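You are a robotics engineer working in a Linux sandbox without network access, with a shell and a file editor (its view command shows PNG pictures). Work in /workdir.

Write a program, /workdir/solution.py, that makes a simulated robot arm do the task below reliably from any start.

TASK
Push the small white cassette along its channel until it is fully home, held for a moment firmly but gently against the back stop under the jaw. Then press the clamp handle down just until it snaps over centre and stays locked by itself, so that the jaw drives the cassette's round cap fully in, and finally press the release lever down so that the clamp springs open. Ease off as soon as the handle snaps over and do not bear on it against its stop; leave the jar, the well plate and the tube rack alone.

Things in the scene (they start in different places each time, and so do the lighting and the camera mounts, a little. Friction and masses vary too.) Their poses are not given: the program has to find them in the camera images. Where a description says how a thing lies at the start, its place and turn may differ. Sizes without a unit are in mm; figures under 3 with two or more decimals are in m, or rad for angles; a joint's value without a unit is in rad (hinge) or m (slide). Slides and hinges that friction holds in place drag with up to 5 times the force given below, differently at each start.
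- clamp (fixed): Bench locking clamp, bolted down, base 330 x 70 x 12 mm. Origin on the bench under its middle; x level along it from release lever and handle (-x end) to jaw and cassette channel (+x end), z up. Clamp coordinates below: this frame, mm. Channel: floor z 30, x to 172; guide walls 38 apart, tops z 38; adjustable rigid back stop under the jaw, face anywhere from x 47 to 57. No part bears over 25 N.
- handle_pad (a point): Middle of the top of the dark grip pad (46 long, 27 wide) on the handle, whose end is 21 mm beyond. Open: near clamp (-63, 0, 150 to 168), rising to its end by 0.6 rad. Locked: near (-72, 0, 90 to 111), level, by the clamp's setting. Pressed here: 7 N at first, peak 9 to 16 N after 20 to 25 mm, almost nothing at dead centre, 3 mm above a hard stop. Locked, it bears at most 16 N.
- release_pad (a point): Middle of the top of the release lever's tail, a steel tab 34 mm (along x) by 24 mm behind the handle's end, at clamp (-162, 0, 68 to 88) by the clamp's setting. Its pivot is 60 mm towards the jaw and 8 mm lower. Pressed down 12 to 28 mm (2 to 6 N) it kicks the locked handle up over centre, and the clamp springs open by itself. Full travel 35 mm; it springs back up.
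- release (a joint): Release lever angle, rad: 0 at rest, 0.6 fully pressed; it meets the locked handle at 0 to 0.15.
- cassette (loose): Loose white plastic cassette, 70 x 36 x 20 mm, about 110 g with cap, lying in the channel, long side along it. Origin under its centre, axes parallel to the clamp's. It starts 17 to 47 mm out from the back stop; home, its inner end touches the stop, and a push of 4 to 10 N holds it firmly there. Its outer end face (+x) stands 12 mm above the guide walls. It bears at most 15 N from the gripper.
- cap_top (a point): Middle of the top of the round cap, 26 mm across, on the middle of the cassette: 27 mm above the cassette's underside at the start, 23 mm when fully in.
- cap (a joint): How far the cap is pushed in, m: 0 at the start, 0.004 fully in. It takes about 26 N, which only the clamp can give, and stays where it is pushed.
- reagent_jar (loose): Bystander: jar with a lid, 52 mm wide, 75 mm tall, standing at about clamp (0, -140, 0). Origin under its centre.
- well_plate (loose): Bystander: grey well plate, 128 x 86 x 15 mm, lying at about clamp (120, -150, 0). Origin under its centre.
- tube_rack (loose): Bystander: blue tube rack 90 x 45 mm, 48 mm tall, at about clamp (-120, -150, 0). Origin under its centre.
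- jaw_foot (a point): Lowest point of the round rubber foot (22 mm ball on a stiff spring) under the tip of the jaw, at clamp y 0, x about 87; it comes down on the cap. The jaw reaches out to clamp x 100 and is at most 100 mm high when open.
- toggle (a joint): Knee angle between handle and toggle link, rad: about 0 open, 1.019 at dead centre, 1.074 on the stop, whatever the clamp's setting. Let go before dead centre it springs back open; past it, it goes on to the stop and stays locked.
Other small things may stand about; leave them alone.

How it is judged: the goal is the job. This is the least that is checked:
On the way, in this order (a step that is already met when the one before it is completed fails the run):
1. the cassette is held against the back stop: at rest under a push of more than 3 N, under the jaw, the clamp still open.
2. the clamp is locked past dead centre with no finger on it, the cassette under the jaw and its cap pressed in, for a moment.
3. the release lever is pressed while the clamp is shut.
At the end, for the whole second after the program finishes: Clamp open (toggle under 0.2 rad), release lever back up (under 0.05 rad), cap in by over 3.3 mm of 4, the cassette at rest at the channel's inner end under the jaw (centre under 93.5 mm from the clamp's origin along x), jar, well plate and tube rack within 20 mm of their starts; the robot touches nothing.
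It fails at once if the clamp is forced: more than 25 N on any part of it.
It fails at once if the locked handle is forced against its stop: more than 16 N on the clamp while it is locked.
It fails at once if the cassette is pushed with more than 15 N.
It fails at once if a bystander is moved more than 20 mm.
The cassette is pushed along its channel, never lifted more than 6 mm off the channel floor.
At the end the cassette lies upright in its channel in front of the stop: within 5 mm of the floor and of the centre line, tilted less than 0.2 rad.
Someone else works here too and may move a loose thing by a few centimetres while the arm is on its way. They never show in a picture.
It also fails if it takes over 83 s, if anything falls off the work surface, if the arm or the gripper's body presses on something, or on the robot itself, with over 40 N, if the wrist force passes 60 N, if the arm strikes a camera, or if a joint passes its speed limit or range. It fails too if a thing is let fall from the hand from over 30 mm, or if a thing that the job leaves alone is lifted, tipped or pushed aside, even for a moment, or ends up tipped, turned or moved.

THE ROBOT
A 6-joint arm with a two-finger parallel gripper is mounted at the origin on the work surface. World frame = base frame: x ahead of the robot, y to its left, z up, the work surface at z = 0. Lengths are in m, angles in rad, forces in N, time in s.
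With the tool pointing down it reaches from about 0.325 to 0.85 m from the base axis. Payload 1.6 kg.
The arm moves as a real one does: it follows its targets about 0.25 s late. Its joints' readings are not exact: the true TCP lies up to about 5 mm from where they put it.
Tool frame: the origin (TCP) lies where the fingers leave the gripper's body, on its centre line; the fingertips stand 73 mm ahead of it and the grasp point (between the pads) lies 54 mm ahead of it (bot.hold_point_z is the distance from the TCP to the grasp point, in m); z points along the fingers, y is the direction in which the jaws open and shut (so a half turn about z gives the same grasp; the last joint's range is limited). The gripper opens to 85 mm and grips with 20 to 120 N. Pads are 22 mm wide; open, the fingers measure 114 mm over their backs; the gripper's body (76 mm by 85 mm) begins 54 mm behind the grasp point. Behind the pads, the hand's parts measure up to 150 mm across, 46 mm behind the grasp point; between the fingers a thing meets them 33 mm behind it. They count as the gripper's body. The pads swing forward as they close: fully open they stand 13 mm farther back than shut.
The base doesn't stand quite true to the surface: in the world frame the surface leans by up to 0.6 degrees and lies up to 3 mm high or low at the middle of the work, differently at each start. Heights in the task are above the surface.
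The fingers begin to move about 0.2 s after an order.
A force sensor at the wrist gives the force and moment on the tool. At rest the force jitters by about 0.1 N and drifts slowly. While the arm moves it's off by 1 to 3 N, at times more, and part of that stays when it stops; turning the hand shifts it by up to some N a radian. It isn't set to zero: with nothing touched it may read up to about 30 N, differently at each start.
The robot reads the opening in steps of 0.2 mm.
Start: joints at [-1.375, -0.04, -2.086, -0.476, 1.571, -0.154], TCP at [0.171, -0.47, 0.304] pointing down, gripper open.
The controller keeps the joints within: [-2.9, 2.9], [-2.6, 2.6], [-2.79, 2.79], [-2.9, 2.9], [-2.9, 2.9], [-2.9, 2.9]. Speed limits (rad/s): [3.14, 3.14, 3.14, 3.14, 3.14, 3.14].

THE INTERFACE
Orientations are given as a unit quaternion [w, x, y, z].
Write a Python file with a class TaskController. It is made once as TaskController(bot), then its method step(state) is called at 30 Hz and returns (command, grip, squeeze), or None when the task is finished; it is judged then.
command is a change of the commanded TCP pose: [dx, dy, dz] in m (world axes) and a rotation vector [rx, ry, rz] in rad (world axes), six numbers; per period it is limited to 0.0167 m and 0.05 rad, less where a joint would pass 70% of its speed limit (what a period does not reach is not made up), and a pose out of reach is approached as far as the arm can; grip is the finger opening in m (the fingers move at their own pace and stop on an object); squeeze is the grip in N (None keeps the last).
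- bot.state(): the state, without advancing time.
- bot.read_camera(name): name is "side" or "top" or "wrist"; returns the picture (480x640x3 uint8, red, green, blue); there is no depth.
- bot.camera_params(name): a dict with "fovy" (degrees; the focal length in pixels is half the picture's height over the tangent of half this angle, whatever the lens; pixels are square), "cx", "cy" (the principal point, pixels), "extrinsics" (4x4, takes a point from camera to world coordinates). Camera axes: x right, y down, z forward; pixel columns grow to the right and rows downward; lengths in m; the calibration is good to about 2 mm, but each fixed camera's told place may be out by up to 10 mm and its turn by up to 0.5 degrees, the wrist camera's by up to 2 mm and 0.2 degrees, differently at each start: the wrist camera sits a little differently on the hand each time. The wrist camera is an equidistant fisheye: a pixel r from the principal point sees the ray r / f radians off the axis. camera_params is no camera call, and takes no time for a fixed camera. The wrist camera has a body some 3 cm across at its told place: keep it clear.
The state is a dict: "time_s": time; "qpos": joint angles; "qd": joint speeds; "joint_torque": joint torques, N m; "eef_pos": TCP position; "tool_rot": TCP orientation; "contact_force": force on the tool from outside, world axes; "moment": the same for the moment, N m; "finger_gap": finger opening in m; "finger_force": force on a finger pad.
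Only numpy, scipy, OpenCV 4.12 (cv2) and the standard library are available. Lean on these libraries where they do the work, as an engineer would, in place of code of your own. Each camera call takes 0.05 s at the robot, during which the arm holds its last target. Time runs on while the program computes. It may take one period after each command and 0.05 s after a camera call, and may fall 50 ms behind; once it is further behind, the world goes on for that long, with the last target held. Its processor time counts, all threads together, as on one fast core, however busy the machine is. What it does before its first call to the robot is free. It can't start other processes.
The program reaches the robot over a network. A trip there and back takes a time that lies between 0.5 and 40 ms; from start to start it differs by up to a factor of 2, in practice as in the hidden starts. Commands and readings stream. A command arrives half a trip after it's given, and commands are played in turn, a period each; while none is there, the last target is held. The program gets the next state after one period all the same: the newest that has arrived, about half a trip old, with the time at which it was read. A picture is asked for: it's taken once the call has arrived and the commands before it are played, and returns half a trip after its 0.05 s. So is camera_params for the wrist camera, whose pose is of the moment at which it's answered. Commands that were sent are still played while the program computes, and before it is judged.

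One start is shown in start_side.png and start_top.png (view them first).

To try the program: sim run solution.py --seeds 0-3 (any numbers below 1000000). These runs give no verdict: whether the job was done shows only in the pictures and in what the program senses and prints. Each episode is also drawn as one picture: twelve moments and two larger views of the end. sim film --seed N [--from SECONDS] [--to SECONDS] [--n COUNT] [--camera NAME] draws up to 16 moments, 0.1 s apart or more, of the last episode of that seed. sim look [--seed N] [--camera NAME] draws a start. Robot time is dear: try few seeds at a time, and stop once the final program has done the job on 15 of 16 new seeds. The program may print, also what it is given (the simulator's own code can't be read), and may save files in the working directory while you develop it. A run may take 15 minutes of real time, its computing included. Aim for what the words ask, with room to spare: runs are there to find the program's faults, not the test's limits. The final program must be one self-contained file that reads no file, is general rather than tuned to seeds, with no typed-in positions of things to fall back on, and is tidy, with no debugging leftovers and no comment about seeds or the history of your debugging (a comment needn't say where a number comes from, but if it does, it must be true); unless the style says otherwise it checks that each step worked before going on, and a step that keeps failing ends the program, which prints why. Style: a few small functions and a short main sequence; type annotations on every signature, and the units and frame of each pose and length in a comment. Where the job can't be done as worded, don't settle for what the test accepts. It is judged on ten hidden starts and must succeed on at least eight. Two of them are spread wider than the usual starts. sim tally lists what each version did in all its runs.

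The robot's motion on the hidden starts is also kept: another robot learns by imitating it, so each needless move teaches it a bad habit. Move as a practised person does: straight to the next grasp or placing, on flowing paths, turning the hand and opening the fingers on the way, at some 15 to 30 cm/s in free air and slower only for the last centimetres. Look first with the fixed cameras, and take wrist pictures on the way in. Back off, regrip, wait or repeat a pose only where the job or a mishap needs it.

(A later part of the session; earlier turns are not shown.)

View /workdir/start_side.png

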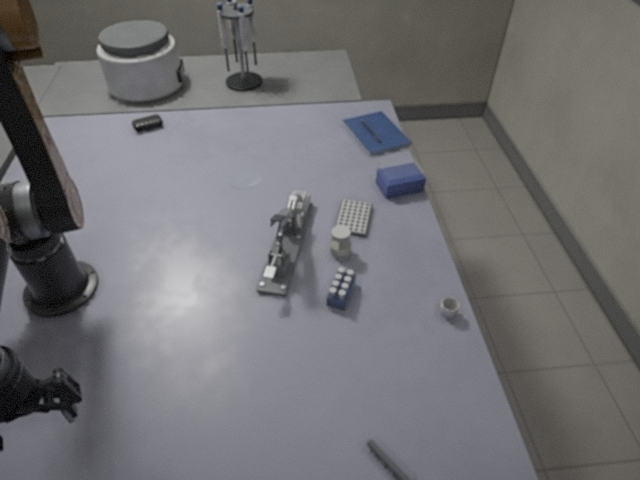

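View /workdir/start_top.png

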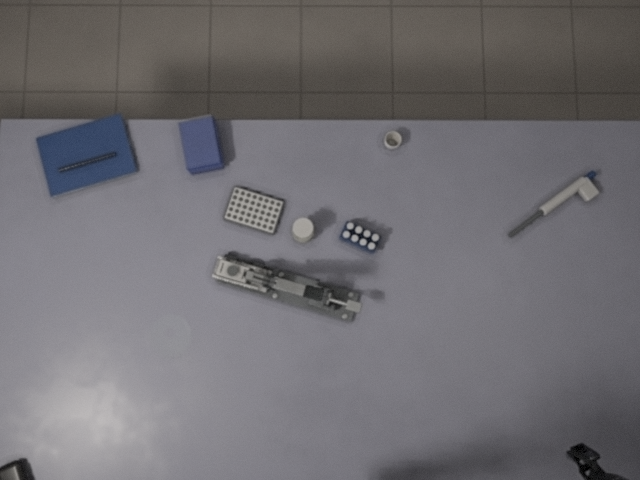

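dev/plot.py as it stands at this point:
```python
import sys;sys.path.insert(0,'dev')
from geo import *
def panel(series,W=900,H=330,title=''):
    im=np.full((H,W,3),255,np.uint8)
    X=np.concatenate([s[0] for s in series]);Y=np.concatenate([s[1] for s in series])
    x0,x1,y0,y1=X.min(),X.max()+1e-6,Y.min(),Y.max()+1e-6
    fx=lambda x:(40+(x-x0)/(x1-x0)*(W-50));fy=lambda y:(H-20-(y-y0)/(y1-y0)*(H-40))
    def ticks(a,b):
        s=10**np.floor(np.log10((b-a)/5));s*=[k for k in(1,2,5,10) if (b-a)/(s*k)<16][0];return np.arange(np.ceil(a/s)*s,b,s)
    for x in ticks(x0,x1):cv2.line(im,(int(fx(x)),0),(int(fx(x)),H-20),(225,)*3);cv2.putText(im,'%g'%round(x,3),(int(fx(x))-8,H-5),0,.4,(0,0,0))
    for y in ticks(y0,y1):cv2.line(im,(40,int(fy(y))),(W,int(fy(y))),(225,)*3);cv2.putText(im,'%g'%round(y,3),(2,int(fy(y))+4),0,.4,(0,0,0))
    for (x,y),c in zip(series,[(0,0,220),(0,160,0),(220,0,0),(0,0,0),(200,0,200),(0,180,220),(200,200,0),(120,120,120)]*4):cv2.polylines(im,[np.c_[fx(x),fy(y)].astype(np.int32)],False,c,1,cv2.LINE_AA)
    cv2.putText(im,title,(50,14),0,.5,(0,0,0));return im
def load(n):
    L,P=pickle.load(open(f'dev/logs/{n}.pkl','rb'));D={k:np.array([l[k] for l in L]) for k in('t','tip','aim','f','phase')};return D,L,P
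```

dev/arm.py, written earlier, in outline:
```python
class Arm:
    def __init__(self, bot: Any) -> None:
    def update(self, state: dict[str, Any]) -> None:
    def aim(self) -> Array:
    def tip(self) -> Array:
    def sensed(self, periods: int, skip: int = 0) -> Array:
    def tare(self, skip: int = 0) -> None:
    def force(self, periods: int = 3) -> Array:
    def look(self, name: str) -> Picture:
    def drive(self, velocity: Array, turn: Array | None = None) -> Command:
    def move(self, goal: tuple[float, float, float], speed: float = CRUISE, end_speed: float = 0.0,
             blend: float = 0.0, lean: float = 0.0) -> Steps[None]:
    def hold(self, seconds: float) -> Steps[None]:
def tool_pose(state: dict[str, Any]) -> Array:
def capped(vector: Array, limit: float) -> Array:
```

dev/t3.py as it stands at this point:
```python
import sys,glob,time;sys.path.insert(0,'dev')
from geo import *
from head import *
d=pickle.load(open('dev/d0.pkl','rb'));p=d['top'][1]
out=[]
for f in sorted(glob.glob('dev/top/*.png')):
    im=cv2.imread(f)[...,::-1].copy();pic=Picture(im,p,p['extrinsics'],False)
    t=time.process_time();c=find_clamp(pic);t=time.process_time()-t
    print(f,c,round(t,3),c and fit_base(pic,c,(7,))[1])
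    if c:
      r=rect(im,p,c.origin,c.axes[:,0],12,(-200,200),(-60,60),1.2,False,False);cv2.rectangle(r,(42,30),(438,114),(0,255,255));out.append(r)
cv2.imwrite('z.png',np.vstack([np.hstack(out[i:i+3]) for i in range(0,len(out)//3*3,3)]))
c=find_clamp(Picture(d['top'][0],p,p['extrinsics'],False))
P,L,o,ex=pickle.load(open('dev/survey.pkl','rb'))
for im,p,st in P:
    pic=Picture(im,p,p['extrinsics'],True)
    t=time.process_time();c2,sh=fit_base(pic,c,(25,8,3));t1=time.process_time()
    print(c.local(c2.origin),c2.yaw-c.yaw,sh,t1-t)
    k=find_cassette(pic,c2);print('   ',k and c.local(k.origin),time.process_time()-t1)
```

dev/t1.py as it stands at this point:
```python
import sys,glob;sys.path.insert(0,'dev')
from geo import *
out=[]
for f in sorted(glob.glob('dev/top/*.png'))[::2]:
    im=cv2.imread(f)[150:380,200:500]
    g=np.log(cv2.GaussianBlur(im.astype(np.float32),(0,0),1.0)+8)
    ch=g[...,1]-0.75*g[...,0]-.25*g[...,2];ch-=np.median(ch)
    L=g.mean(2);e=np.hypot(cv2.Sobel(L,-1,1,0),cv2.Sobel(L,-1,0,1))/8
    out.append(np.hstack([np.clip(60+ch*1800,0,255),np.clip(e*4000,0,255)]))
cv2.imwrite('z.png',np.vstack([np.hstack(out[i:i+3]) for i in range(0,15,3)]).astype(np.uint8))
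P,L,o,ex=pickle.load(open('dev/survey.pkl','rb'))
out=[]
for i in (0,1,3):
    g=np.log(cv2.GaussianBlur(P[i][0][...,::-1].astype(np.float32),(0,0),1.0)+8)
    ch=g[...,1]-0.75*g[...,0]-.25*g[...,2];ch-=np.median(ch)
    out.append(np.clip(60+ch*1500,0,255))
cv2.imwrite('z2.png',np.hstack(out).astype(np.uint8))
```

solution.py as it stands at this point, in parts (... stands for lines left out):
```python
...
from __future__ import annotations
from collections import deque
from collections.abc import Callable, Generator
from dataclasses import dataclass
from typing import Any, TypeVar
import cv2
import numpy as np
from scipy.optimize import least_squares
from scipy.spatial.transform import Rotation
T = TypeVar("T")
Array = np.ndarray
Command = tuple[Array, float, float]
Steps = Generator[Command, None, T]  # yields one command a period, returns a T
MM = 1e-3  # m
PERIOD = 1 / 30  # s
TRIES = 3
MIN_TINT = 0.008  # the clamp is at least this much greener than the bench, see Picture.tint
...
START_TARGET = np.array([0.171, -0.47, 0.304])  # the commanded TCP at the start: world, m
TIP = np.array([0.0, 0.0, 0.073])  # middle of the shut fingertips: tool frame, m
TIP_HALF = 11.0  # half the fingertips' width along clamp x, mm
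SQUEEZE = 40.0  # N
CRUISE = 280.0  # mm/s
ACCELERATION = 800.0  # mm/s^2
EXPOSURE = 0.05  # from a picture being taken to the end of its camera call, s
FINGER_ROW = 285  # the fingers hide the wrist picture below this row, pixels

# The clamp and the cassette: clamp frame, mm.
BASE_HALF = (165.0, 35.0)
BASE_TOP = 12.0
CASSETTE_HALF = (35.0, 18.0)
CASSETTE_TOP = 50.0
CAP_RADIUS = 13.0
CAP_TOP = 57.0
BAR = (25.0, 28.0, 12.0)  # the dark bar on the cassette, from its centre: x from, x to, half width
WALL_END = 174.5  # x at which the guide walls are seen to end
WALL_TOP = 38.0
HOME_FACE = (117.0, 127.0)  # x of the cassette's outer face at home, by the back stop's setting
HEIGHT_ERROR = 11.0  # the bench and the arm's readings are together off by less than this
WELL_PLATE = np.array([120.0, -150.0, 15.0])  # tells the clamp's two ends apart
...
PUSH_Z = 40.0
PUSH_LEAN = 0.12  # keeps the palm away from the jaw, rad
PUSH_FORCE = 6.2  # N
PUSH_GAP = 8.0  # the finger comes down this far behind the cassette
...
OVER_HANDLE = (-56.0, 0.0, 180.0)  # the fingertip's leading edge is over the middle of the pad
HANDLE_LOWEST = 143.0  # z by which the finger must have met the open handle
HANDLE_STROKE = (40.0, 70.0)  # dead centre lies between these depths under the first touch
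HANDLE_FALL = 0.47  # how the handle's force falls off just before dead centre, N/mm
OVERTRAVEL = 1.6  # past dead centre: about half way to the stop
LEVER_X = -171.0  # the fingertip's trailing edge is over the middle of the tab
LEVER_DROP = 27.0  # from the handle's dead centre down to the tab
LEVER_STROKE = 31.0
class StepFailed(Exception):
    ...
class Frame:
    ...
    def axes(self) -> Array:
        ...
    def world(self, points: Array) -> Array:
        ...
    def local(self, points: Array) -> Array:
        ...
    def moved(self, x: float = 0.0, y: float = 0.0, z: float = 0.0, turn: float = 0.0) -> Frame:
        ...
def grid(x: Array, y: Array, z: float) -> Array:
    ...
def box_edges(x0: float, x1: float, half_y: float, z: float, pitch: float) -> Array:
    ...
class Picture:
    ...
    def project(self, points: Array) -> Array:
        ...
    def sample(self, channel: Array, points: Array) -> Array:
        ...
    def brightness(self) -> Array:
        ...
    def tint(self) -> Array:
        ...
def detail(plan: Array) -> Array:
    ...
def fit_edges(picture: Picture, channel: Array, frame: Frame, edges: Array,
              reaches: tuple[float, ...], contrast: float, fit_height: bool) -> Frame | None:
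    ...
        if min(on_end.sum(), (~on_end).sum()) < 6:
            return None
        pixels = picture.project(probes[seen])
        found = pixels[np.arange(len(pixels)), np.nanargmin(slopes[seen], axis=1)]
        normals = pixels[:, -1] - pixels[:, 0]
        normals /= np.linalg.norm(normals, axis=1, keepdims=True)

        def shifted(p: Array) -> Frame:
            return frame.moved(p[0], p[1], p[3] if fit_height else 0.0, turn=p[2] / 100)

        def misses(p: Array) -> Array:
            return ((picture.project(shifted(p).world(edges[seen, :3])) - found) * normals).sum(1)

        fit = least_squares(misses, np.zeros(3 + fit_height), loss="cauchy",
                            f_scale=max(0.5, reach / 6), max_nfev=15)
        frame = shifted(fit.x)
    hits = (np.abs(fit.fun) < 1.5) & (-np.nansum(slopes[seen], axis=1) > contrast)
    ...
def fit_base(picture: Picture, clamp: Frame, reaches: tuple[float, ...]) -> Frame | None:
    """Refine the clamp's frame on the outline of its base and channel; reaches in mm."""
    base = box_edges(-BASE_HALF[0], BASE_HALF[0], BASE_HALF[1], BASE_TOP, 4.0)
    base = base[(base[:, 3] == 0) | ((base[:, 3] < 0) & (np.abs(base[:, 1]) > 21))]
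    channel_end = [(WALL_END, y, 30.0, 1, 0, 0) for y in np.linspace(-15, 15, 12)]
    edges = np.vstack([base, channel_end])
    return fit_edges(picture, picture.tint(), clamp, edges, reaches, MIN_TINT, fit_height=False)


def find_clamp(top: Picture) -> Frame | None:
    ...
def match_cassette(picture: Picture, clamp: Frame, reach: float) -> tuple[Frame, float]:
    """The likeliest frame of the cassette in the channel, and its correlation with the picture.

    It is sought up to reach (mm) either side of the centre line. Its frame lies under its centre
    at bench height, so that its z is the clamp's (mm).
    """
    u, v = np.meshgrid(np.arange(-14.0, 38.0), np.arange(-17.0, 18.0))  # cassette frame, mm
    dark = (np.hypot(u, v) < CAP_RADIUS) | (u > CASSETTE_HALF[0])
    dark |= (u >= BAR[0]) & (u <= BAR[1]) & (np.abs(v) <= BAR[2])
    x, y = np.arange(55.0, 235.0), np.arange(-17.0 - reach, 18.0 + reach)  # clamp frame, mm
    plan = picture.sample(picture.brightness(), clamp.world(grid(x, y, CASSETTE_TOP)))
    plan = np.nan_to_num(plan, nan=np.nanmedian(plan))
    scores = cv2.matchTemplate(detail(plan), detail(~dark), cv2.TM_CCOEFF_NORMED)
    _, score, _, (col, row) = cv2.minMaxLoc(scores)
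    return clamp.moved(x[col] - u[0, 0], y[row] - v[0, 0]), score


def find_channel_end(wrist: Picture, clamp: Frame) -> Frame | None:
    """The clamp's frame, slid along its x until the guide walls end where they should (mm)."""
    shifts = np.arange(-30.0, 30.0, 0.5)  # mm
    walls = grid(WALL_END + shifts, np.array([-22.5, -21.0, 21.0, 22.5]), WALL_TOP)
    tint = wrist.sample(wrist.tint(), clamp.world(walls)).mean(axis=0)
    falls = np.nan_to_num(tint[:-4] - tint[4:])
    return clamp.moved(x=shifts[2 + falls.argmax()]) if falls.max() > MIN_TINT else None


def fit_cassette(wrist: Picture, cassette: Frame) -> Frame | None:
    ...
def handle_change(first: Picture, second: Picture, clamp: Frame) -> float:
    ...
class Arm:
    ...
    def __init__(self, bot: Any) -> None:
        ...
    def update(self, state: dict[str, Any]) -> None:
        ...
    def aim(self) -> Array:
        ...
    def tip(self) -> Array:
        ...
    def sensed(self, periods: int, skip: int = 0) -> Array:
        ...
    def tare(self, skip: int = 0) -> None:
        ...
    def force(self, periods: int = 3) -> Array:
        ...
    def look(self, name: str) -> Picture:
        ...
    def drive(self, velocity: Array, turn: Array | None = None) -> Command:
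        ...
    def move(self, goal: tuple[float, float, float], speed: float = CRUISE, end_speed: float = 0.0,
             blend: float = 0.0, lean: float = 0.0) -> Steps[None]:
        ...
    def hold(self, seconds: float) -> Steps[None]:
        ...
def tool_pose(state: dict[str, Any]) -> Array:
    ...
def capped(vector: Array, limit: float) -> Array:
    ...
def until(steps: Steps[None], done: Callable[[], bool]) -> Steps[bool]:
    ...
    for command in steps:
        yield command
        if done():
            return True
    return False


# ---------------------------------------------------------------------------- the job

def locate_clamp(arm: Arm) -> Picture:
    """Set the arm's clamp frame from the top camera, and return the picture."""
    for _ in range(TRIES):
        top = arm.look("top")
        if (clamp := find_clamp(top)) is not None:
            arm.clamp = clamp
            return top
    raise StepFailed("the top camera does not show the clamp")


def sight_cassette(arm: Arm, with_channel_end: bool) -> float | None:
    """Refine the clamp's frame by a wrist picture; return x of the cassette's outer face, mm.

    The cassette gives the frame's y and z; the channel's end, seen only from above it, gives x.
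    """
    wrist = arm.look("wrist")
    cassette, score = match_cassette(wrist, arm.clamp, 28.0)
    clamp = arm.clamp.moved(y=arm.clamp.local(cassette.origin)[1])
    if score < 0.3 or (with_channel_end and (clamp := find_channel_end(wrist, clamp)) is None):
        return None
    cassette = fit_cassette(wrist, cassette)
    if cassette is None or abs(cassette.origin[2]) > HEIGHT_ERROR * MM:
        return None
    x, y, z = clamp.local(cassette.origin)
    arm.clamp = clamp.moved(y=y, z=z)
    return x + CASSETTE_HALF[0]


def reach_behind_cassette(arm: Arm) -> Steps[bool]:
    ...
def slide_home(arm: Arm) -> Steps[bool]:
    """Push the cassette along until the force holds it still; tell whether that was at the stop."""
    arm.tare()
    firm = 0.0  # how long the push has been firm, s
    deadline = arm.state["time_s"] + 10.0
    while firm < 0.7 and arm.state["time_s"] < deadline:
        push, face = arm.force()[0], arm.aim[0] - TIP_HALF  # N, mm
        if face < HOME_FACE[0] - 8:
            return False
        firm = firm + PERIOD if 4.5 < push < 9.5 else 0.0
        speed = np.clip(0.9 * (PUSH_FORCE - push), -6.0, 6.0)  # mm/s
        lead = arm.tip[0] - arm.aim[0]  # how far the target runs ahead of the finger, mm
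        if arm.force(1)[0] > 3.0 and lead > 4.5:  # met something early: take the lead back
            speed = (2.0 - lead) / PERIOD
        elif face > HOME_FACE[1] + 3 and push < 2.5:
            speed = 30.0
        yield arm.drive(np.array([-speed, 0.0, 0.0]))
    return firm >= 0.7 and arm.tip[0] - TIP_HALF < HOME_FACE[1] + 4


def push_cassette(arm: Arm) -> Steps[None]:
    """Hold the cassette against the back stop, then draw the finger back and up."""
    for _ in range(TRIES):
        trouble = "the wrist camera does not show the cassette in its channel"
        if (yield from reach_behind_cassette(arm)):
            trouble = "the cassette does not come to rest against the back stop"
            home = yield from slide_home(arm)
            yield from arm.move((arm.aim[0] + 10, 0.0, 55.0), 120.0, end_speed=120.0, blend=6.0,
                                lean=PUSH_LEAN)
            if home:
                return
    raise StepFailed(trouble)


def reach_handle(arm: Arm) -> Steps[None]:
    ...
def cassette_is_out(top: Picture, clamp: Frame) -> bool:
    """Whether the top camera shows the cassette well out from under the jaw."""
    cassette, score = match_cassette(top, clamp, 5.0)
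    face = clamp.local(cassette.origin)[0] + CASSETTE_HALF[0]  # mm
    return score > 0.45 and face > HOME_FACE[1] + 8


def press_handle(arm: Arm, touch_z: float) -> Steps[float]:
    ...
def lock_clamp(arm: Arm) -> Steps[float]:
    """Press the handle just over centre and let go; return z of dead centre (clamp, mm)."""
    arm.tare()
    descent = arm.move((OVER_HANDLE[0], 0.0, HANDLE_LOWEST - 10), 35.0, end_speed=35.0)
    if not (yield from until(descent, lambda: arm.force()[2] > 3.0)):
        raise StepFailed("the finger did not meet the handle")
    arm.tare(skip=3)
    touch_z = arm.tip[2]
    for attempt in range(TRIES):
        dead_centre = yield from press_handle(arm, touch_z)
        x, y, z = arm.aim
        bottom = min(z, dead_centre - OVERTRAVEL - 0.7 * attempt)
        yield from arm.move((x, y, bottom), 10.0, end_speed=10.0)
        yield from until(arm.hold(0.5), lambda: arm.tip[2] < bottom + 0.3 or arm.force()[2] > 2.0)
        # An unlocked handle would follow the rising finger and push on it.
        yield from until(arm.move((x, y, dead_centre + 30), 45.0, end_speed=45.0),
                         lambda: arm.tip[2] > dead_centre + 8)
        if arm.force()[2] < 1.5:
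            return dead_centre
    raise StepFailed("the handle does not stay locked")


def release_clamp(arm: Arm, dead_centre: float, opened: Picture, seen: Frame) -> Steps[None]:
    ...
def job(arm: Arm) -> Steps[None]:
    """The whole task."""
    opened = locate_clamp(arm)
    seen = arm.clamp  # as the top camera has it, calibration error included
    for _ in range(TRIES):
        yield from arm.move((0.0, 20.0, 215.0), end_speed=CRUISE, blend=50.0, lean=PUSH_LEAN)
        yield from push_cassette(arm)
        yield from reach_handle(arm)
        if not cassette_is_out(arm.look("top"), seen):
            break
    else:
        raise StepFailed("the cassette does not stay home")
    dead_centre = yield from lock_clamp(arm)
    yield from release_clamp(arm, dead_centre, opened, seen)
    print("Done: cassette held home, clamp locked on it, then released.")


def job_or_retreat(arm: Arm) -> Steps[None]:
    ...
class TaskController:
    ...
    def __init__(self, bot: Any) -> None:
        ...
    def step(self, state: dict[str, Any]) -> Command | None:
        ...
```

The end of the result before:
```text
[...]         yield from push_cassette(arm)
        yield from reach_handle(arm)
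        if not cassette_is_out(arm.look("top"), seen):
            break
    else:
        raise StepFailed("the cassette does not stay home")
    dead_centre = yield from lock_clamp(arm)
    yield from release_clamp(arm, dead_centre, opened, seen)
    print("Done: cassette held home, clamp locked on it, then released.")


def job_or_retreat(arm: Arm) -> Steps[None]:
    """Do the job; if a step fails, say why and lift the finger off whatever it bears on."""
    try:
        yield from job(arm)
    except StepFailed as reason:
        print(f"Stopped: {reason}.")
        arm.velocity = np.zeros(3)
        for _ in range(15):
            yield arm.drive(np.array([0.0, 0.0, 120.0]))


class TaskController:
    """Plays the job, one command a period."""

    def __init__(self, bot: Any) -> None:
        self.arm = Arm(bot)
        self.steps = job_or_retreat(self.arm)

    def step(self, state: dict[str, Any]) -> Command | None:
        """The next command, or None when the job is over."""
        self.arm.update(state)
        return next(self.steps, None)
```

```bash
cd /workdir; python3 - <<'E'
s=open('solution.py').read()
def r(a,b):
    global s
    assert s.count(a)==1,a
    s=s.replace(a,b)
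r("""# ---------------------------------------------------------------------------- the job
""","""# ---------------------------------------------------------------------------- the job
# Every goal below is a fingertip position in the clamp frame, mm; speeds are in mm/s.
""")
r("""    return firm >= 0.7 and arm.tip[0] - TIP_HALF < HOME_FACE[1] + 4
""","""    face = arm.tip[0] - TIP_HALF  # mm
    print(f"Cassette held with {arm.force()[0]:.1f} N, its outer face at clamp x {face:.0f} mm.")
    return firm >= 0.7 and face < HOME_FACE[1] + 4
""")
r("""        if arm.force()[2] < 1.5:
            return""","""        if arm.force()[2] < 1.5:
            print(f"Clamp locked after a stroke of {touch_z - bottom:.0f} mm.")
            return""")
r("""    print("Done: cassette held home, clamp locked on it, then released.")""","""    print("Clamp open again: done.")""")
r("    touch_z = arm.tip[2]\n","    touch_z = arm.tip[2]  # clamp frame, mm\n")
r("bottom = min(z, dead_centre - OVERTRAVEL - 0.7 * attempt)\n","bottom = min(z, dead_centre - OVERTRAVEL - 0.7 * attempt)  # mm\n")
r("        def shifted(p: Array) -> Frame:\n","        def shifted(p: Array) -> Frame:  # p: x and y (mm), turn (0.01 rad), z (mm)\n")
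r("        def misses(p: Array) -> Array:\n","        def misses(p: Array) -> Array:  # pixels\n")
r("# The clamp and the cassette: clamp frame, mm.","# The clamp and the cassette: clamp frame, mm; a _TOP is a z, a _HALF is half a length and width.")
open('solution.py','w').write(s)
E
awk 'length>100{print FNR": too long"}' solution.py
(cat solution.py; printf '\nHOME_FACE=(100.,108.)\nTRIES=1\n') > dev/jam.py; sim run dev/jam.py --seeds 11
```

```text
seed 11: ran (9.16 s, 0.09 s of it while the program computed)
  peaks (forces smoothed over 0.04 s; joint_speed as a share of its limit): {'wrist_N': 11.44, 'joint_speed': 0.36}
  printed:
    Cassette held with 5.4 N, its outer face at clamp x 119 mm.
    Stopped: the cassette does not come to rest against the back stop.
seed 11 drawn, picture: /workdir/pics/film_14_11.png
1 run
```

```bash
cd /workdir; sim run solution.py --seeds 2000-2007
```

```text
seed 2000: ran (18.27 s, 0.12 s of it while the program computed)
  peaks (forces smoothed over 0.04 s; joint_speed as a share of its limit): {'wrist_N': 11.72, 'joint_speed': 0.27}
  printed:
    Cassette held with 8.1 N, its outer face at clamp x 125 mm.
    Clamp locked after a stroke of 57 mm.
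    Clamp open again: done.
seed 2001: ran (19.43 s, 0.11 s of it while the program computed)
  peaks (forces smoothed over 0.04 s; joint_speed as a share of its limit): {'wrist_N': 12.08, 'joint_speed': 0.23}
  printed:
    Cassette held with 8.0 N, its outer face at clamp x 120 mm.
    Clamp locked after a stroke of 58 mm.
    Clamp open again: done.
seed 2002: ran (18.01 s, 0.11 s of it while the program computed)
  peaks (forces smoothed over 0.04 s; joint_speed as a share of its limit): {'wrist_N': 11.53, 'joint_speed': 0.27}
  printed:
    Cassette held with 7.1 N, its outer face at clamp x 125 mm.
    Clamp locked after a stroke of 56 mm.
    Clamp open again: done.
seed 2003: ran (17.33 s, 0.12 s of it while the program computed)
  peaks (forces smoothed over 0.04 s; joint_speed as a share of its limit): {'wrist_N': 12.27, 'joint_speed': 0.3}
  printed:
    Cassette held with 8.6 N, its outer face at clamp x 128 mm.
    Clamp locked after a stroke of 54 mm.
    Clamp open again: done.
seed 2004: ran (14.67 s, 0.1 s of it while the program computed)
  peaks (forces smoothed over 0.04 s; joint_speed as a share of its limit): {'wrist_N': 7.32, 'joint_speed': 0.25}
  printed:
    Cassette held with 7.4 N, its outer face at clamp x 124 mm.
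    Stopped: the wrist camera does not show the cassette in its channel.
seed 2005: ran (19.06 s, 0.12 s of it while the program computed)
  peaks (forces smoothed over 0.04 s; joint_speed as a share of its limit): {'wrist_N': 11.4, 'joint_speed': 0.24}
  printed:
    Cassette held with 7.4 N, its outer face at clamp x 120 mm.
    Clamp locked after a stroke of 59 mm.
    Clamp open again: done.
seed 2006: ran (19.0 s, 0.12 s of it while the program computed)
  peaks (forces smoothed over 0.04 s; joint_speed as a share of its limit): {'wrist_N': 10.73, 'joint_speed': 0.25}
  printed:
    Cassette held with 6.8 N, its outer face at clamp x 120 mm.
    Clamp locked after a stroke of 61 mm.
    Clamp open again: done.
seed 2007: ran (19.04 s, 0.11 s of it while the program computed)
  peaks (forces smoothed over 0.04 s; joint_speed as a share of its limit): {'wrist_N': 11.68, 'joint_speed': 0.23}
  printed:
    Cassette held with 7.1 N, its outer face at clamp x 120 mm.
    Clamp locked after a stroke of 57 mm.
    Clamp open again: done.
seed 2000 drawn, picture: /workdir/pics/film_22_2000.png
seed 2001 drawn, picture: /workdir/pics/film_22_2001.png
seed 2002 drawn, picture: /workdir/pics/film_22_2002.png
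seed 2003 drawn, picture: /workdir/pics/film_22_2003.png
seed 2004 drawn, picture: /workdir/pics/film_22_2004.png
seed 2005 drawn, picture: /workdir/pics/film_22_2005.png
seed 2006 drawn, picture: /workdir/pics/film_22_2006.png
seed 2007 drawn, picture: /workdir/pics/film_22_2007.png
8 run
```

View /workdir/pics/film_22_2004.png

```bash
cd /workdir; sim film --seed 2004 --from 3.4 --to 13.5 --n 16 --camera wrist; sim film --seed 2004 --from 7.5 --to 11 --n 8 --camera top
```

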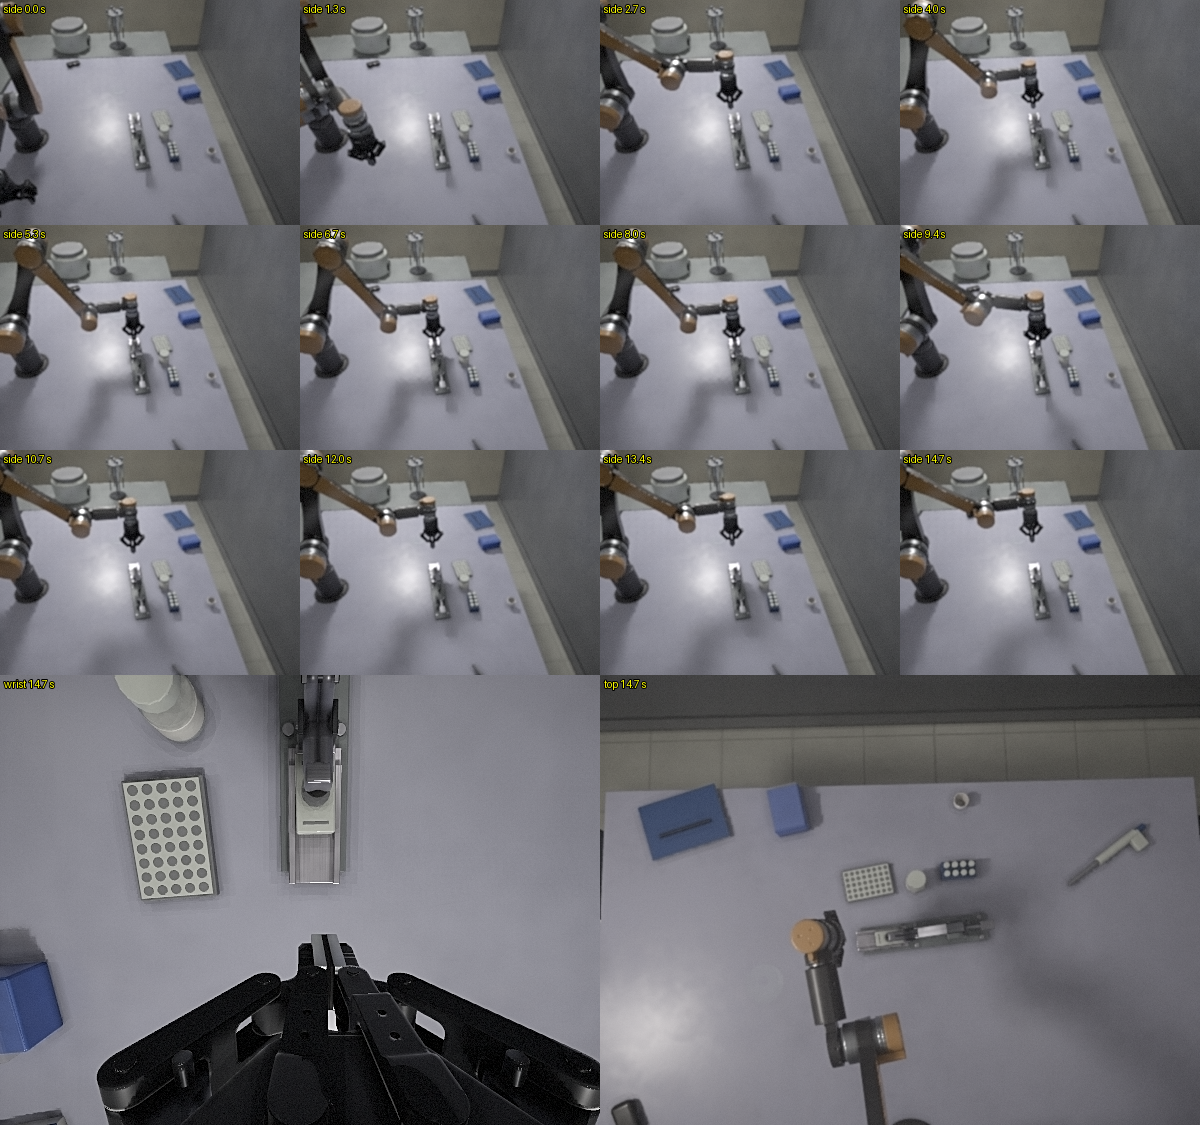

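```text
picture: /workdir/pics/part_0_2004.png
picture: /workdir/pics/part_1_2004.png
```

```bash
cd /workdir; cat solution.py dev/log.py > dev/run.py; sim run dev/run.py --seeds 2004; cat > dev/t9.py <<'E'
import sys,glob;sys.path.insert(0,'dev');sys.path.insert(0,'.')
from plot import *
import full
from solution import *
D,L,P=load('011');c0=Frame(*P[1]['clamp']);out=[]
for p in P:
    q=Picture(p['rgb'],p['params'],p['pose'],p['name']=='wrist');c=Frame(*p['clamp']) if q.on_wrist else c0
    print(p['name'],L[p['n']]['tip'].round())
    try:
      k,s=full.match_cassette(q,c,28. if q.on_wrist else 5.)
      if q.on_wrist: print(full.find_channel_end(q,c) is not None,full.fit_cassette(q,k))
    except Exception as e: print(e)
    out.append(rect(p['rgb'],dict(p['params'],extrinsics=p['pose']),c.origin,c.axes[:,0],50,(50,230),(-40,40),4,q.on_wrist))
out=out[:8];out+=[out[0]*0]*(8-len(out))
cv2.imwrite('z.png',np.vstack([np.hstack(out[i:i+2]) for i in range(0,8,2)]))
E
python3 dev/t9.py
```

View /workdir/z.png

```text
seed 2004: ran (14.67 s, 0.1 s of it while the program computed)
  peaks (forces smoothed over 0.04 s; joint_speed as a share of its limit): {'wrist_N': 7.32, 'joint_speed': 0.25}
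  printed:
    Cassette held with 7.4 N, its outer face at clamp x 124 mm.
    Stopped: the wrist camera does not show the cassette in its channel.
    /workdir/dev/logs/011.pkl
seed 2004 drawn, picture: /workdir/pics/film_23_2004.png
1 run
top [-370.  416.  229.]
   match False 0.54 0.32 135.0 -1.0
wrist [187.   2. 132.]
   match True 0.61 0.34 128.0 -2.0
   end 0.012 6.5 29.5
   falls [0.418 0.438] [0.289 0.357]   hits 0.85 0.96
True Frame(origin=array([0.5359, 0.0696, 0.0001]), yaw=np.float64(1.6676949878742608))
wrist [183.  -0.  79.]
   match True 0.56 0.29 122.0 0.0
   end 0.023 -0.5 10.5
   falls [0.157 0.41 ] [0.167 0.273]   hits 0.77 0.81
True Frame(origin=array([0.5357, 0.0693, 0.0003]), yaw=np.float64(1.6608207192749305))
wrist [-37.  -2. 182.]
   match True 0.0 0.0 69.0 -28.0
zero-size array to reduction operation maximum which has no identity
top [-37.  -2. 182.]
   match False 0.47 0.43 102.0 -1.0
wrist [192.  -1. 133.]
   match True 0.36 0.29 137.0 -6.0
   end 0.016 1.0 29.0
   falls [-0.009  0.012] [0.098 0.133]   hits 0.3 0.54
True None
wrist [200.  -2. 129.]
   match True 0.34 0.34 139.0 -7.0
   end 0.019 1.0 29.5
   falls [-0.003  0.007] [0.006 0.053]   hits 0.17 0.53
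True None
wrist [200.  -2. 129.]
   match True 0.34 0.34 139.0 -7.0
   end 0.02 1.0 29.5
   falls [-0.004  0.006] [0.022 0.082]   hits 0.22 0.53
True None
/workdir/dev/full.py:242: RuntimeWarning: All-NaN slice encountered
  plan = np.nan_to_num(plan, nan=np.nanmedian(plan))
```

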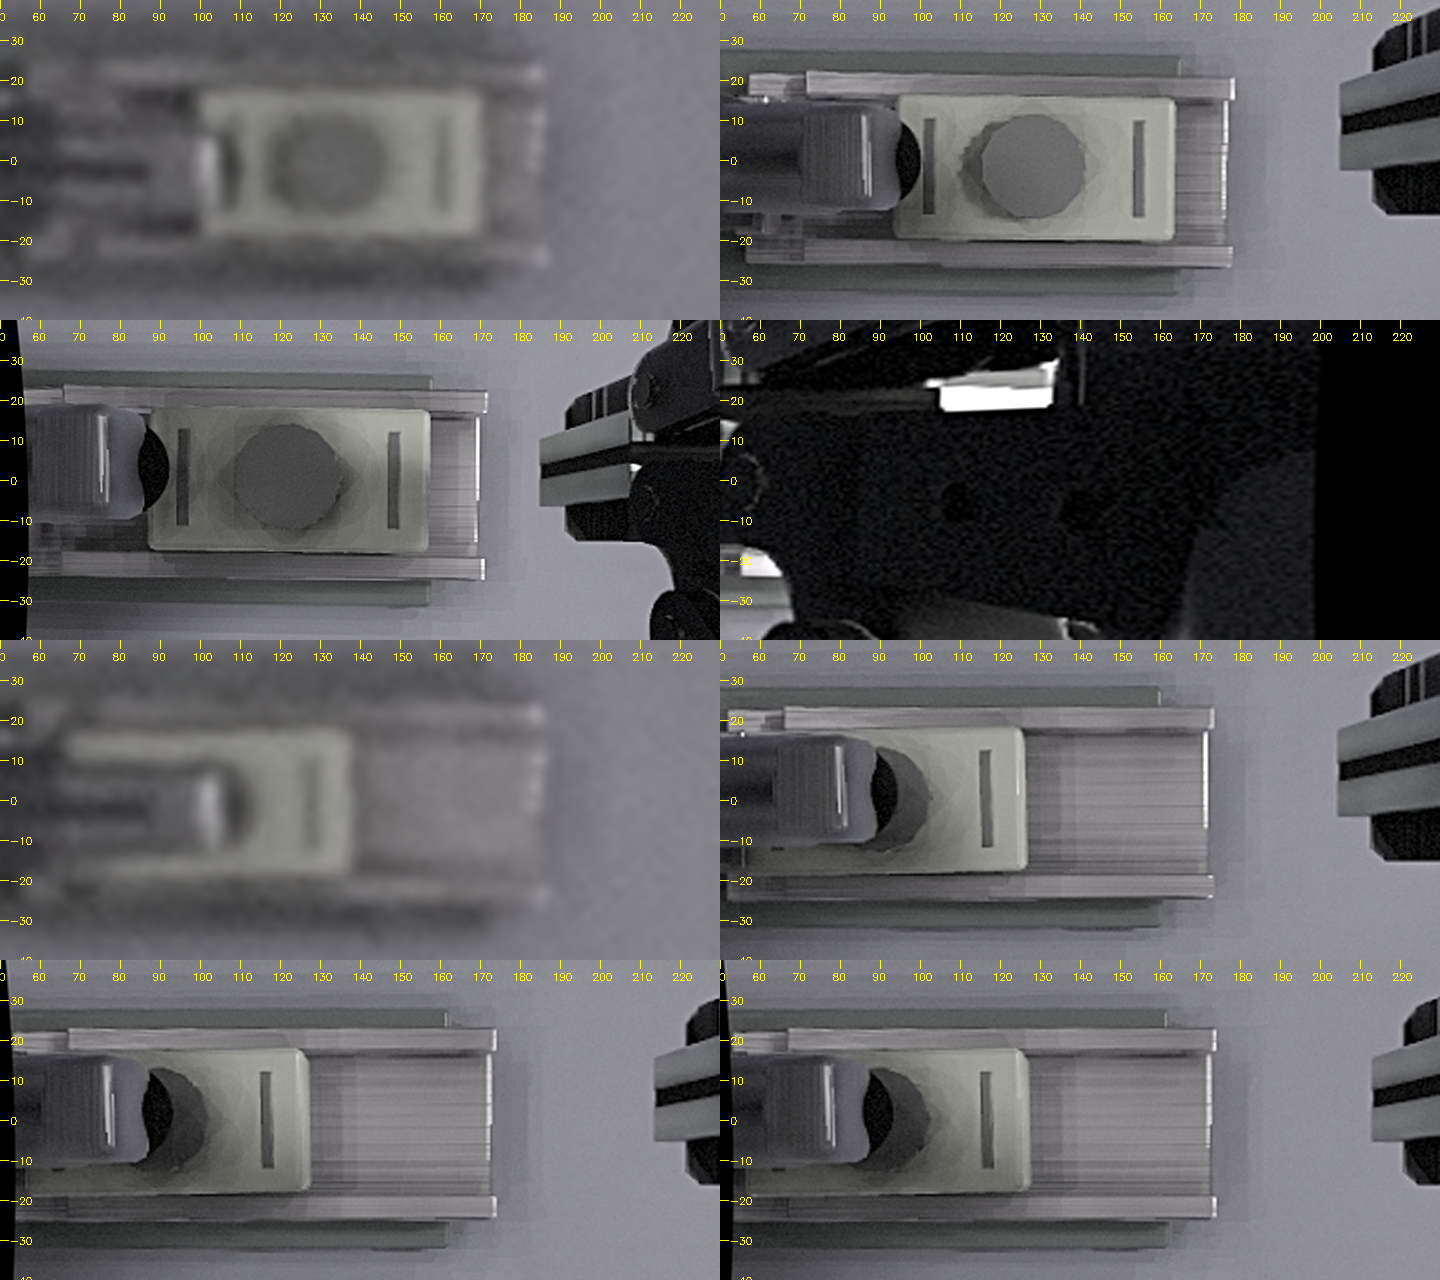

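```bash
cd /workdir; cat > dev/t10.py <<'E'
import sys,glob,io,contextlib;sys.path.insert(0,'dev');sys.path.insert(0,'.')
from plot import *
from solution import *
import solution as S
cases=[]
for n in ['%03d'%i for i in range(12)]:
    D,L,P=load(n);W=[p for p in P if p['name']=='wrist' and L[p['n']]['tip'][0]>140 and L[p['n']]['tip'][2]>55]
    Q=[Picture(p['rgb'],p['params'],p['pose'],True) for p in W]
    c=Frame(*P[1]['clamp']);k,_=match_cassette(Q[0],c,28.);c1=find_channel_end(Q[0],c.moved(y=c.local(k.origin)[1]));x0=c1.local(k.origin)[0]
    for i,q in enumerate(Q): cases.append((n,i,q,c1,x0 if i<2 else {'005':86,'006':94,'011':90}[n]))
def sc(q,c,u0,u1,clip,sig,w):
    u, v = np.meshgrid(np.arange(u0,u1), np.arange(-w, w+1.))
    dark = (np.hypot(u, v) < CAP_RADIUS) | (u > 35)|(np.abs(v)>18)
    dark |= (u >= BAR[0]) & (u <= BAR[1]) & (np.abs(v) <= BAR[2])
    x, y = np.arange(55.0, 235.0), np.arange(-w-28, w+29.0)
    plan = q.sample(q.brightness(), c.world(grid(x, y, CASSETTE_TOP)));plan=np.nan_to_num(plan,nan=np.nanmedian(plan))
    d=lambda a:a.astype(np.float32)-cv2.GaussianBlur(a.astype(np.float32),(0,0),sig)
    s=cv2.matchTemplate(d(plan).clip(-clip,clip), d(~dark*.45).clip(-clip,clip), cv2.TM_CCOEFF_NORMED).max(0);return x[:len(s)]-u0,s
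import itertools
res=[]
for k in itertools.product((-14,0,6),(34,38),(.06,.12,9),(2,3,6),(15,17)):
    t=[];m=[]
    for n,i,q,c,x0 in cases:
        x,s=sc(q,c,*k);a=s[abs(x-x0)<5].max();b=s[abs(x-x0)>8].max();t.append(a);m.append(a-b)
    res.append((min(m),min(t),np.median(m),k))
for r in sorted(res)[::-1][:12]:print(np.round(r[:3],2),r[3])
print([r for r in res if r[3]==(-14,38,9,6,17)],len(cases))
print('end profiles')
for n,i,q,c,x0 in cases:
    if i: continue
    sh=np.arange(-30,30,.5);T=q.tint();o=[]
    for g in(grid(174.5+sh,np.array([-22.5,-21,21,22.5]),38.),grid(165+sh,np.array([-33,-31.,31,33]),12.)):
        t=q.sample(T,c.world(g)).mean(0);o.append(np.nan_to_num(t[:-4]-t[4:]))
    o.append((o[0]+o[1])/2)
    D,L,P=load(n);top=Picture(P[0]['rgb'],P[0]['params'],P[0]['pose'],False);tc=find_clamp(top)
    kt,_=match_cassette(top,tc,5.)
    base=box_edges(-165,165,35,12,4.);e=base[(base[:,3]==0)|(np.abs(base[:,1])>21)]
    t2=fit_edges(top,top.tint(),tc,e,(14.,7.),.008,False)
    print(n,[(float(f.max().round(3)),float(sh[2+f.argmax()]),float(np.delete(f,range(max(0,f.argmax()-8),min(len(f),f.argmax()+9))).max().round(3))) for f in o],'top err',round(tc.local(kt.origin)[0]-x0,1),t2 and round(t2.local(kt.origin)[0]-x0,1))
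E
python3 dev/t10.py
```

```text
[0.17 0.71 0.33] (0, 38, 0.06, 6, 17)
[0.16 0.52 0.31] (-14, 38, 0.06, 6, 17)
[0.15 0.5  0.32] (-14, 38, 0.06, 6, 15)
[0.15 0.71 0.31] (0, 38, 0.06, 6, 15)
[0.14 0.56 0.39] (0, 38, 0.06, 3, 17)
[0.14 0.5  0.29] (-14, 38, 0.12, 6, 17)
[0.14 0.68 0.34] (6, 34, 0.06, 6, 17)
[0.13 0.49 0.32] (-14, 34, 0.06, 6, 17)
[0.13 0.59 0.4 ] (0, 38, 0.06, 3, 15)
[0.13 0.48 0.3 ] (-14, 34, 0.06, 6, 15)
[0.13 0.66 0.37] (0, 38, 0.12, 6, 17)
[0.13 0.49 0.3 ] (-14, 38, 0.12, 6, 15)
[(np.float32(-0.06114629), np.float32(0.3014667), np.float32(0.2748876), (-14, 38, 9, 6, 17))] 35
end profiles
000 [(0.02800000086426735, 0.0, 0.0020000000949949026), (0.019999999552965164, -2.0, 0.0020000000949949026), (0.020999999716877937, 0.0, 0.0020000000949949026)] top err 1.5 1.5
001 [(0.035999998450279236, 0.0, 0.0020000000949949026), (0.010999999940395355, -1.5, 0.003000000026077032), (0.020999999716877937, 0.0, 0.0010000000474974513)] top err -0.5 -7.3
002 [(0.03099999949336052, 0.0, 0.0020000000949949026), (0.027000000700354576, -1.0, 0.0010000000474974513), (0.02800000086426735, -0.5, 0.0010000000474974513)] top err 1.5 3.0
003 [(0.02500000037252903, 0.0, 0.0010000000474974513), (0.019999999552965164, -1.5, 0.0020000000949949026), (0.019999999552965164, -0.5, 0.0020000000949949026)] top err 3.5 1.0
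004 [(0.028999999165534973, 0.0, 0.0020000000949949026), (0.020999999716877937, -1.5, 0.0020000000949949026), (0.023000000044703484, -0.5, 0.0020000000949949026)] top err 1.0 1.8
005 [(0.03099999949336052, 0.0, 0.0020000000949949026), (0.010999999940395355, -2.0, 0.004000000189989805), (0.017000000923871994, -0.5, 0.0020000000949949026)] top err -2.0 -3.3
006 [(0.023000000044703484, 0.0, 0.003000000026077032), (0.014000000432133675, 0.0, 0.008999999612569809), (0.017999999225139618, 0.0, 0.004999999888241291)] top err 1.0 0.8
007 [(0.024000000208616257, 0.0, 0.0020000000949949026), (0.024000000208616257, -1.0, 0.0020000000949949026), (0.023000000044703484, -0.5, 0.0010000000474974513)] top err -2.0 -2.5
008 [(0.024000000208616257, 0.0, 0.0010000000474974513), (0.020999999716877937, -1.0, 0.003000000026077032), (0.019999999552965164, 0.0, 0.0020000000949949026)] top err 0.0 -0.5
009 [(0.03200000151991844, 0.0, 0.0010000000474974513), (0.017000000923871994, -1.0, 0.003000000026077032), (0.023000000044703484, -0.5, 0.0020000000949949026)] top err 1.0 3.0
010 [(0.023000000044703484, 0.0, 0.0020000000949949026), (0.012000000104308128, -2.0, 0.003000000026077032), (0.014999999664723873, -0.5, 0.0020000000949949026)] top err 0.0 -0.1
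011 [(0.01600000075995922, 0.0, 0.0020000000949949026), (0.02500000037252903, -1.5, 0.0010000000474974513), (0.017999999225139618, -0.5, 0.0010000000474974513)] top err 13.0 2.6
```

```bash
cd /workdir; python3 - <<'E'
s=open('solution.py').read()
def r(a,b):
    global s
    assert s.count(a)==1,a
    s=s.replace(a,b)
r("base = base[(base[:, 3] == 0) | ((base[:, 3] < 0) & (np.abs(base[:, 1]) > 21))]","base = base[np.abs(base[:, 1]) > 21]  # the lever and the channel hide the middle of its ends")
r("u, v = np.meshgrid(np.arange(-14.0, 38.0), np.arange(-17.0, 18.0))  # cassette frame, mm","# Its outer half, which the jaw cannot hide: cassette frame, mm.\n    u, v = np.meshgrid(np.arange(0.0, 38.0), np.arange(-17.0, 18.0))")
r("x, y = np.arange(55.0, 235.0)","x, y = np.arange(60.0, 235.0)")
r("    scores = cv2.matchTemplate(detail(plan), detail(~dark), cv2.TM_CCOEFF_NORMED)\n","""    # Clipped, so that faint markings count for as much as glints and black parts.
    plan, template = detail(plan).clip(-0.06, 0.06), detail(-0.45 * dark).clip(-0.06, 0.06)
    scores = cv2.matchTemplate(plan, template, cv2.TM_CCOEFF_NORMED)
""")
r("until the guide walls end where they should (mm).","until guide walls and base end where they should (mm).")
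r("""    tint = wrist.sample(wrist.tint(), clamp.world(walls)).mean(axis=0)
""","""    base = grid(BASE_HALF[0] + shifts, np.array([-33.0, -31.0, 31.0, 33.0]), BASE_TOP)
    tint = wrist.sample(wrist.tint(), clamp.world(np.vstack([walls, base]))).mean(axis=0)
""")
r("if score < 0.3 or","if score < 0.45 or")
r("return score > 0.45 and face > HOME_FACE[1] + 8","return score > 0.6 and face > HOME_FACE[1] + 12")
r("""    for _ in range(TRIES):
        yield from arm.move((0.0, 20.0, 215.0), end_speed=CRUISE, blend=50.0, lean=PUSH_LEAN)
        yield from push_cassette(arm)
        yield from reach_handle(arm)
        if not cassette_is_out(arm.look("top"), seen):
            break
    else:
        raise StepFailed("the cassette does not stay home")
""","""    yield from push_cassette(arm)
    yield from reach_handle(arm)
    if cassette_is_out(arm.look("top"), seen):
        print("The cassette has been moved: pushing it home again.")
        yield from push_cassette(arm)
        yield from reach_handle(arm)
""")
r('''then draw the finger back and up."""
''','''then draw the finger back and up."""
    yield from arm.move((0.0, 20.0, 215.0), end_speed=CRUISE, blend=50.0, lean=PUSH_LEAN)
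''')
r('"""Hold the cassette against the back stop, then draw','"""Pass over the handle, hold the cassette against the back stop, then draw')
r('then draw the finger back and up."""','then ease away."""')
open('solution.py','w').write(s)
E
awk 'length>100{print FNR": too long"}' solution.py
cat > dev/t11.py <<'E'
import sys,glob;sys.path.insert(0,'dev');sys.path.insert(0,'.')
from plot import *
from solution import *
class A: pass
for n in ['%03d'%i for i in range(12)]:
    D,L,P=load(n);pic=lambda p:Picture(p['rgb'],p['params'],p['pose'],p['name']=='wrist')
    T=[pic(p) for p in P if p['name']=='top'];c=find_clamp(T[0]);m=[]
    for t in T[:2]:
        k,s=match_cassette(t,c,5.);m.append((round(c.local(k.origin)[0]+35),round(s,2),cassette_is_out(t,c)))
    a=A();a.clamp=c;o=[]
    for p in P:
        if p['name']!='wrist':continue
        tip=L[p['n']]['tip']
        if tip[0]>140 and tip[2]>55:
            a.look=lambda _:pic(p);f=sight_cassette(a,tip[2]>110);o.append(f and (round(f,1),round(a.clamp.origin[2]*1e3,1)))
        elif -50<tip[0]<0 and tip[2]>170:
            r=fit_base(pic(p),a.clamp,(8.,3.));o.append(r and tuple(a.clamp.local(r.world([-120,0,0]))[:2].round(1)-[-120,0]))
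    print(n,str(m).replace('np.',''),str(o).replace('np.float64',''))
p=pickle.load(open('dev/d0.pkl','rb'))['top'][1];o=[]
for f in sorted(glob.glob('dev/top/*.png')):
    t=Picture(cv2.imread(f)[...,::-1].copy(),p,p['extrinsics'],False);c=find_clamp(t);k,s=match_cassette(t,c,5.);o.append((round(c.local(k.origin)[0]+35),round(s,2)))
print(o)
E
python3 dev/t11.py
```

```text
000 [(158, 0.88, True_), (128, 0.83, False_)] [((157.6), (2.0)), ((157.3), (4.4)), ((-0.7000000000000028), (0.0))]
001 [(160, 0.87, True_), (126, 0.89, False_)] [((162.8), (1.1)), ((162.1), (-0.2)), ((0.20000000000000284), (1.4)), ((0.0), (1.2))]
002 [(149, 0.87, True_), (125, 0.56, False)] [((149.4), (2.1)), ((148.9), (0.1)), ((-2.299999999999997), (2.0))]
003 [(164, 0.88, True_), (128, 0.65, False_)] [((161.9), (0.9)), ((161.3), (-0.9)), ((-2.5), (2.0))]
004 [(157, 0.86, True_), (123, 0.56, False)] [((155.9), (-2.5)), ((155.5), (-2.6)), ((-1.0), (3.0))]
005 [(152, 0.84, True_), (120, 0.64, False_)] [((154.2), (-0.3)), ((153.3), (-0.9)), ((-0.5999999999999943), (4.5)), ((121.4), (-0.2)), ((121.7), (1.3)), ((121.9), (1.6)), ((121.3), (0.3)), ((121.8), (-0.0)), ((121.1), (0.8)), ((1.7000000000000028), (3.4))]
006 [(160, 0.83, True_), (131, 0.8, False_)] [((159.1), (4.3)), ((158.8), (4.2)), ((-1.5), (4.7)), ((129.3), (2.8)), ((129.0), (5.5)), ((-0.5), (4.3))]
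007 [(145, 0.85, True_), (121, 0.6, False_)] [((145.8), (1.3)), ((145.0), (1.1)), ((-0.20000000000000284), (4.0))]
008 [(159, 0.85, True_), (125, 0.73, False_)] [((159.2), (0.9)), ((159.2), (-0.2)), ((-0.9000000000000057), (3.6))]
009 [(154, 0.83, True_), (128, 0.64, False_)] [((154.4), (0.5)), ((153.2), (-1.5)), ((-2.299999999999997), (4.5))]
010 [(163, 0.81, True_), (127, 0.66, False_)] [((163.9), (1.0)), ((163.3), (0.2)), ((-1.5), (4.0))]
011 [(161, 0.84, True_), (128, 0.72, False_)] [((157.6), (0.3)), ((157.4), (0.4)), ((-0.7000000000000028), (4.0)), ((124.6), (0.7)), ((124.6), (-0.2)), ((124.6), (-0.7))]
[(158, 0.87), (156, 0.85), (148, 0.84), (156, 0.85), (161, 0.87), (151, 0.85), (161, 0.83), (165, 0.87), (164, 0.82), (151, 0.83), (161, 0.82), (165, 0.85), (151, 0.86), (156, 0.82), (154, 0.8), (147, 0.86), (147, 0.85), (160, 0.87), (162, 0.86), (154, 0.83), (155, 0.86), (159, 0.86), (152, 0.88), (161, 0.82), (160, 0.85), (158, 0.86), (154, 0.79), (153, 0.84), (159, 0.81), (165, 0.85)]
```

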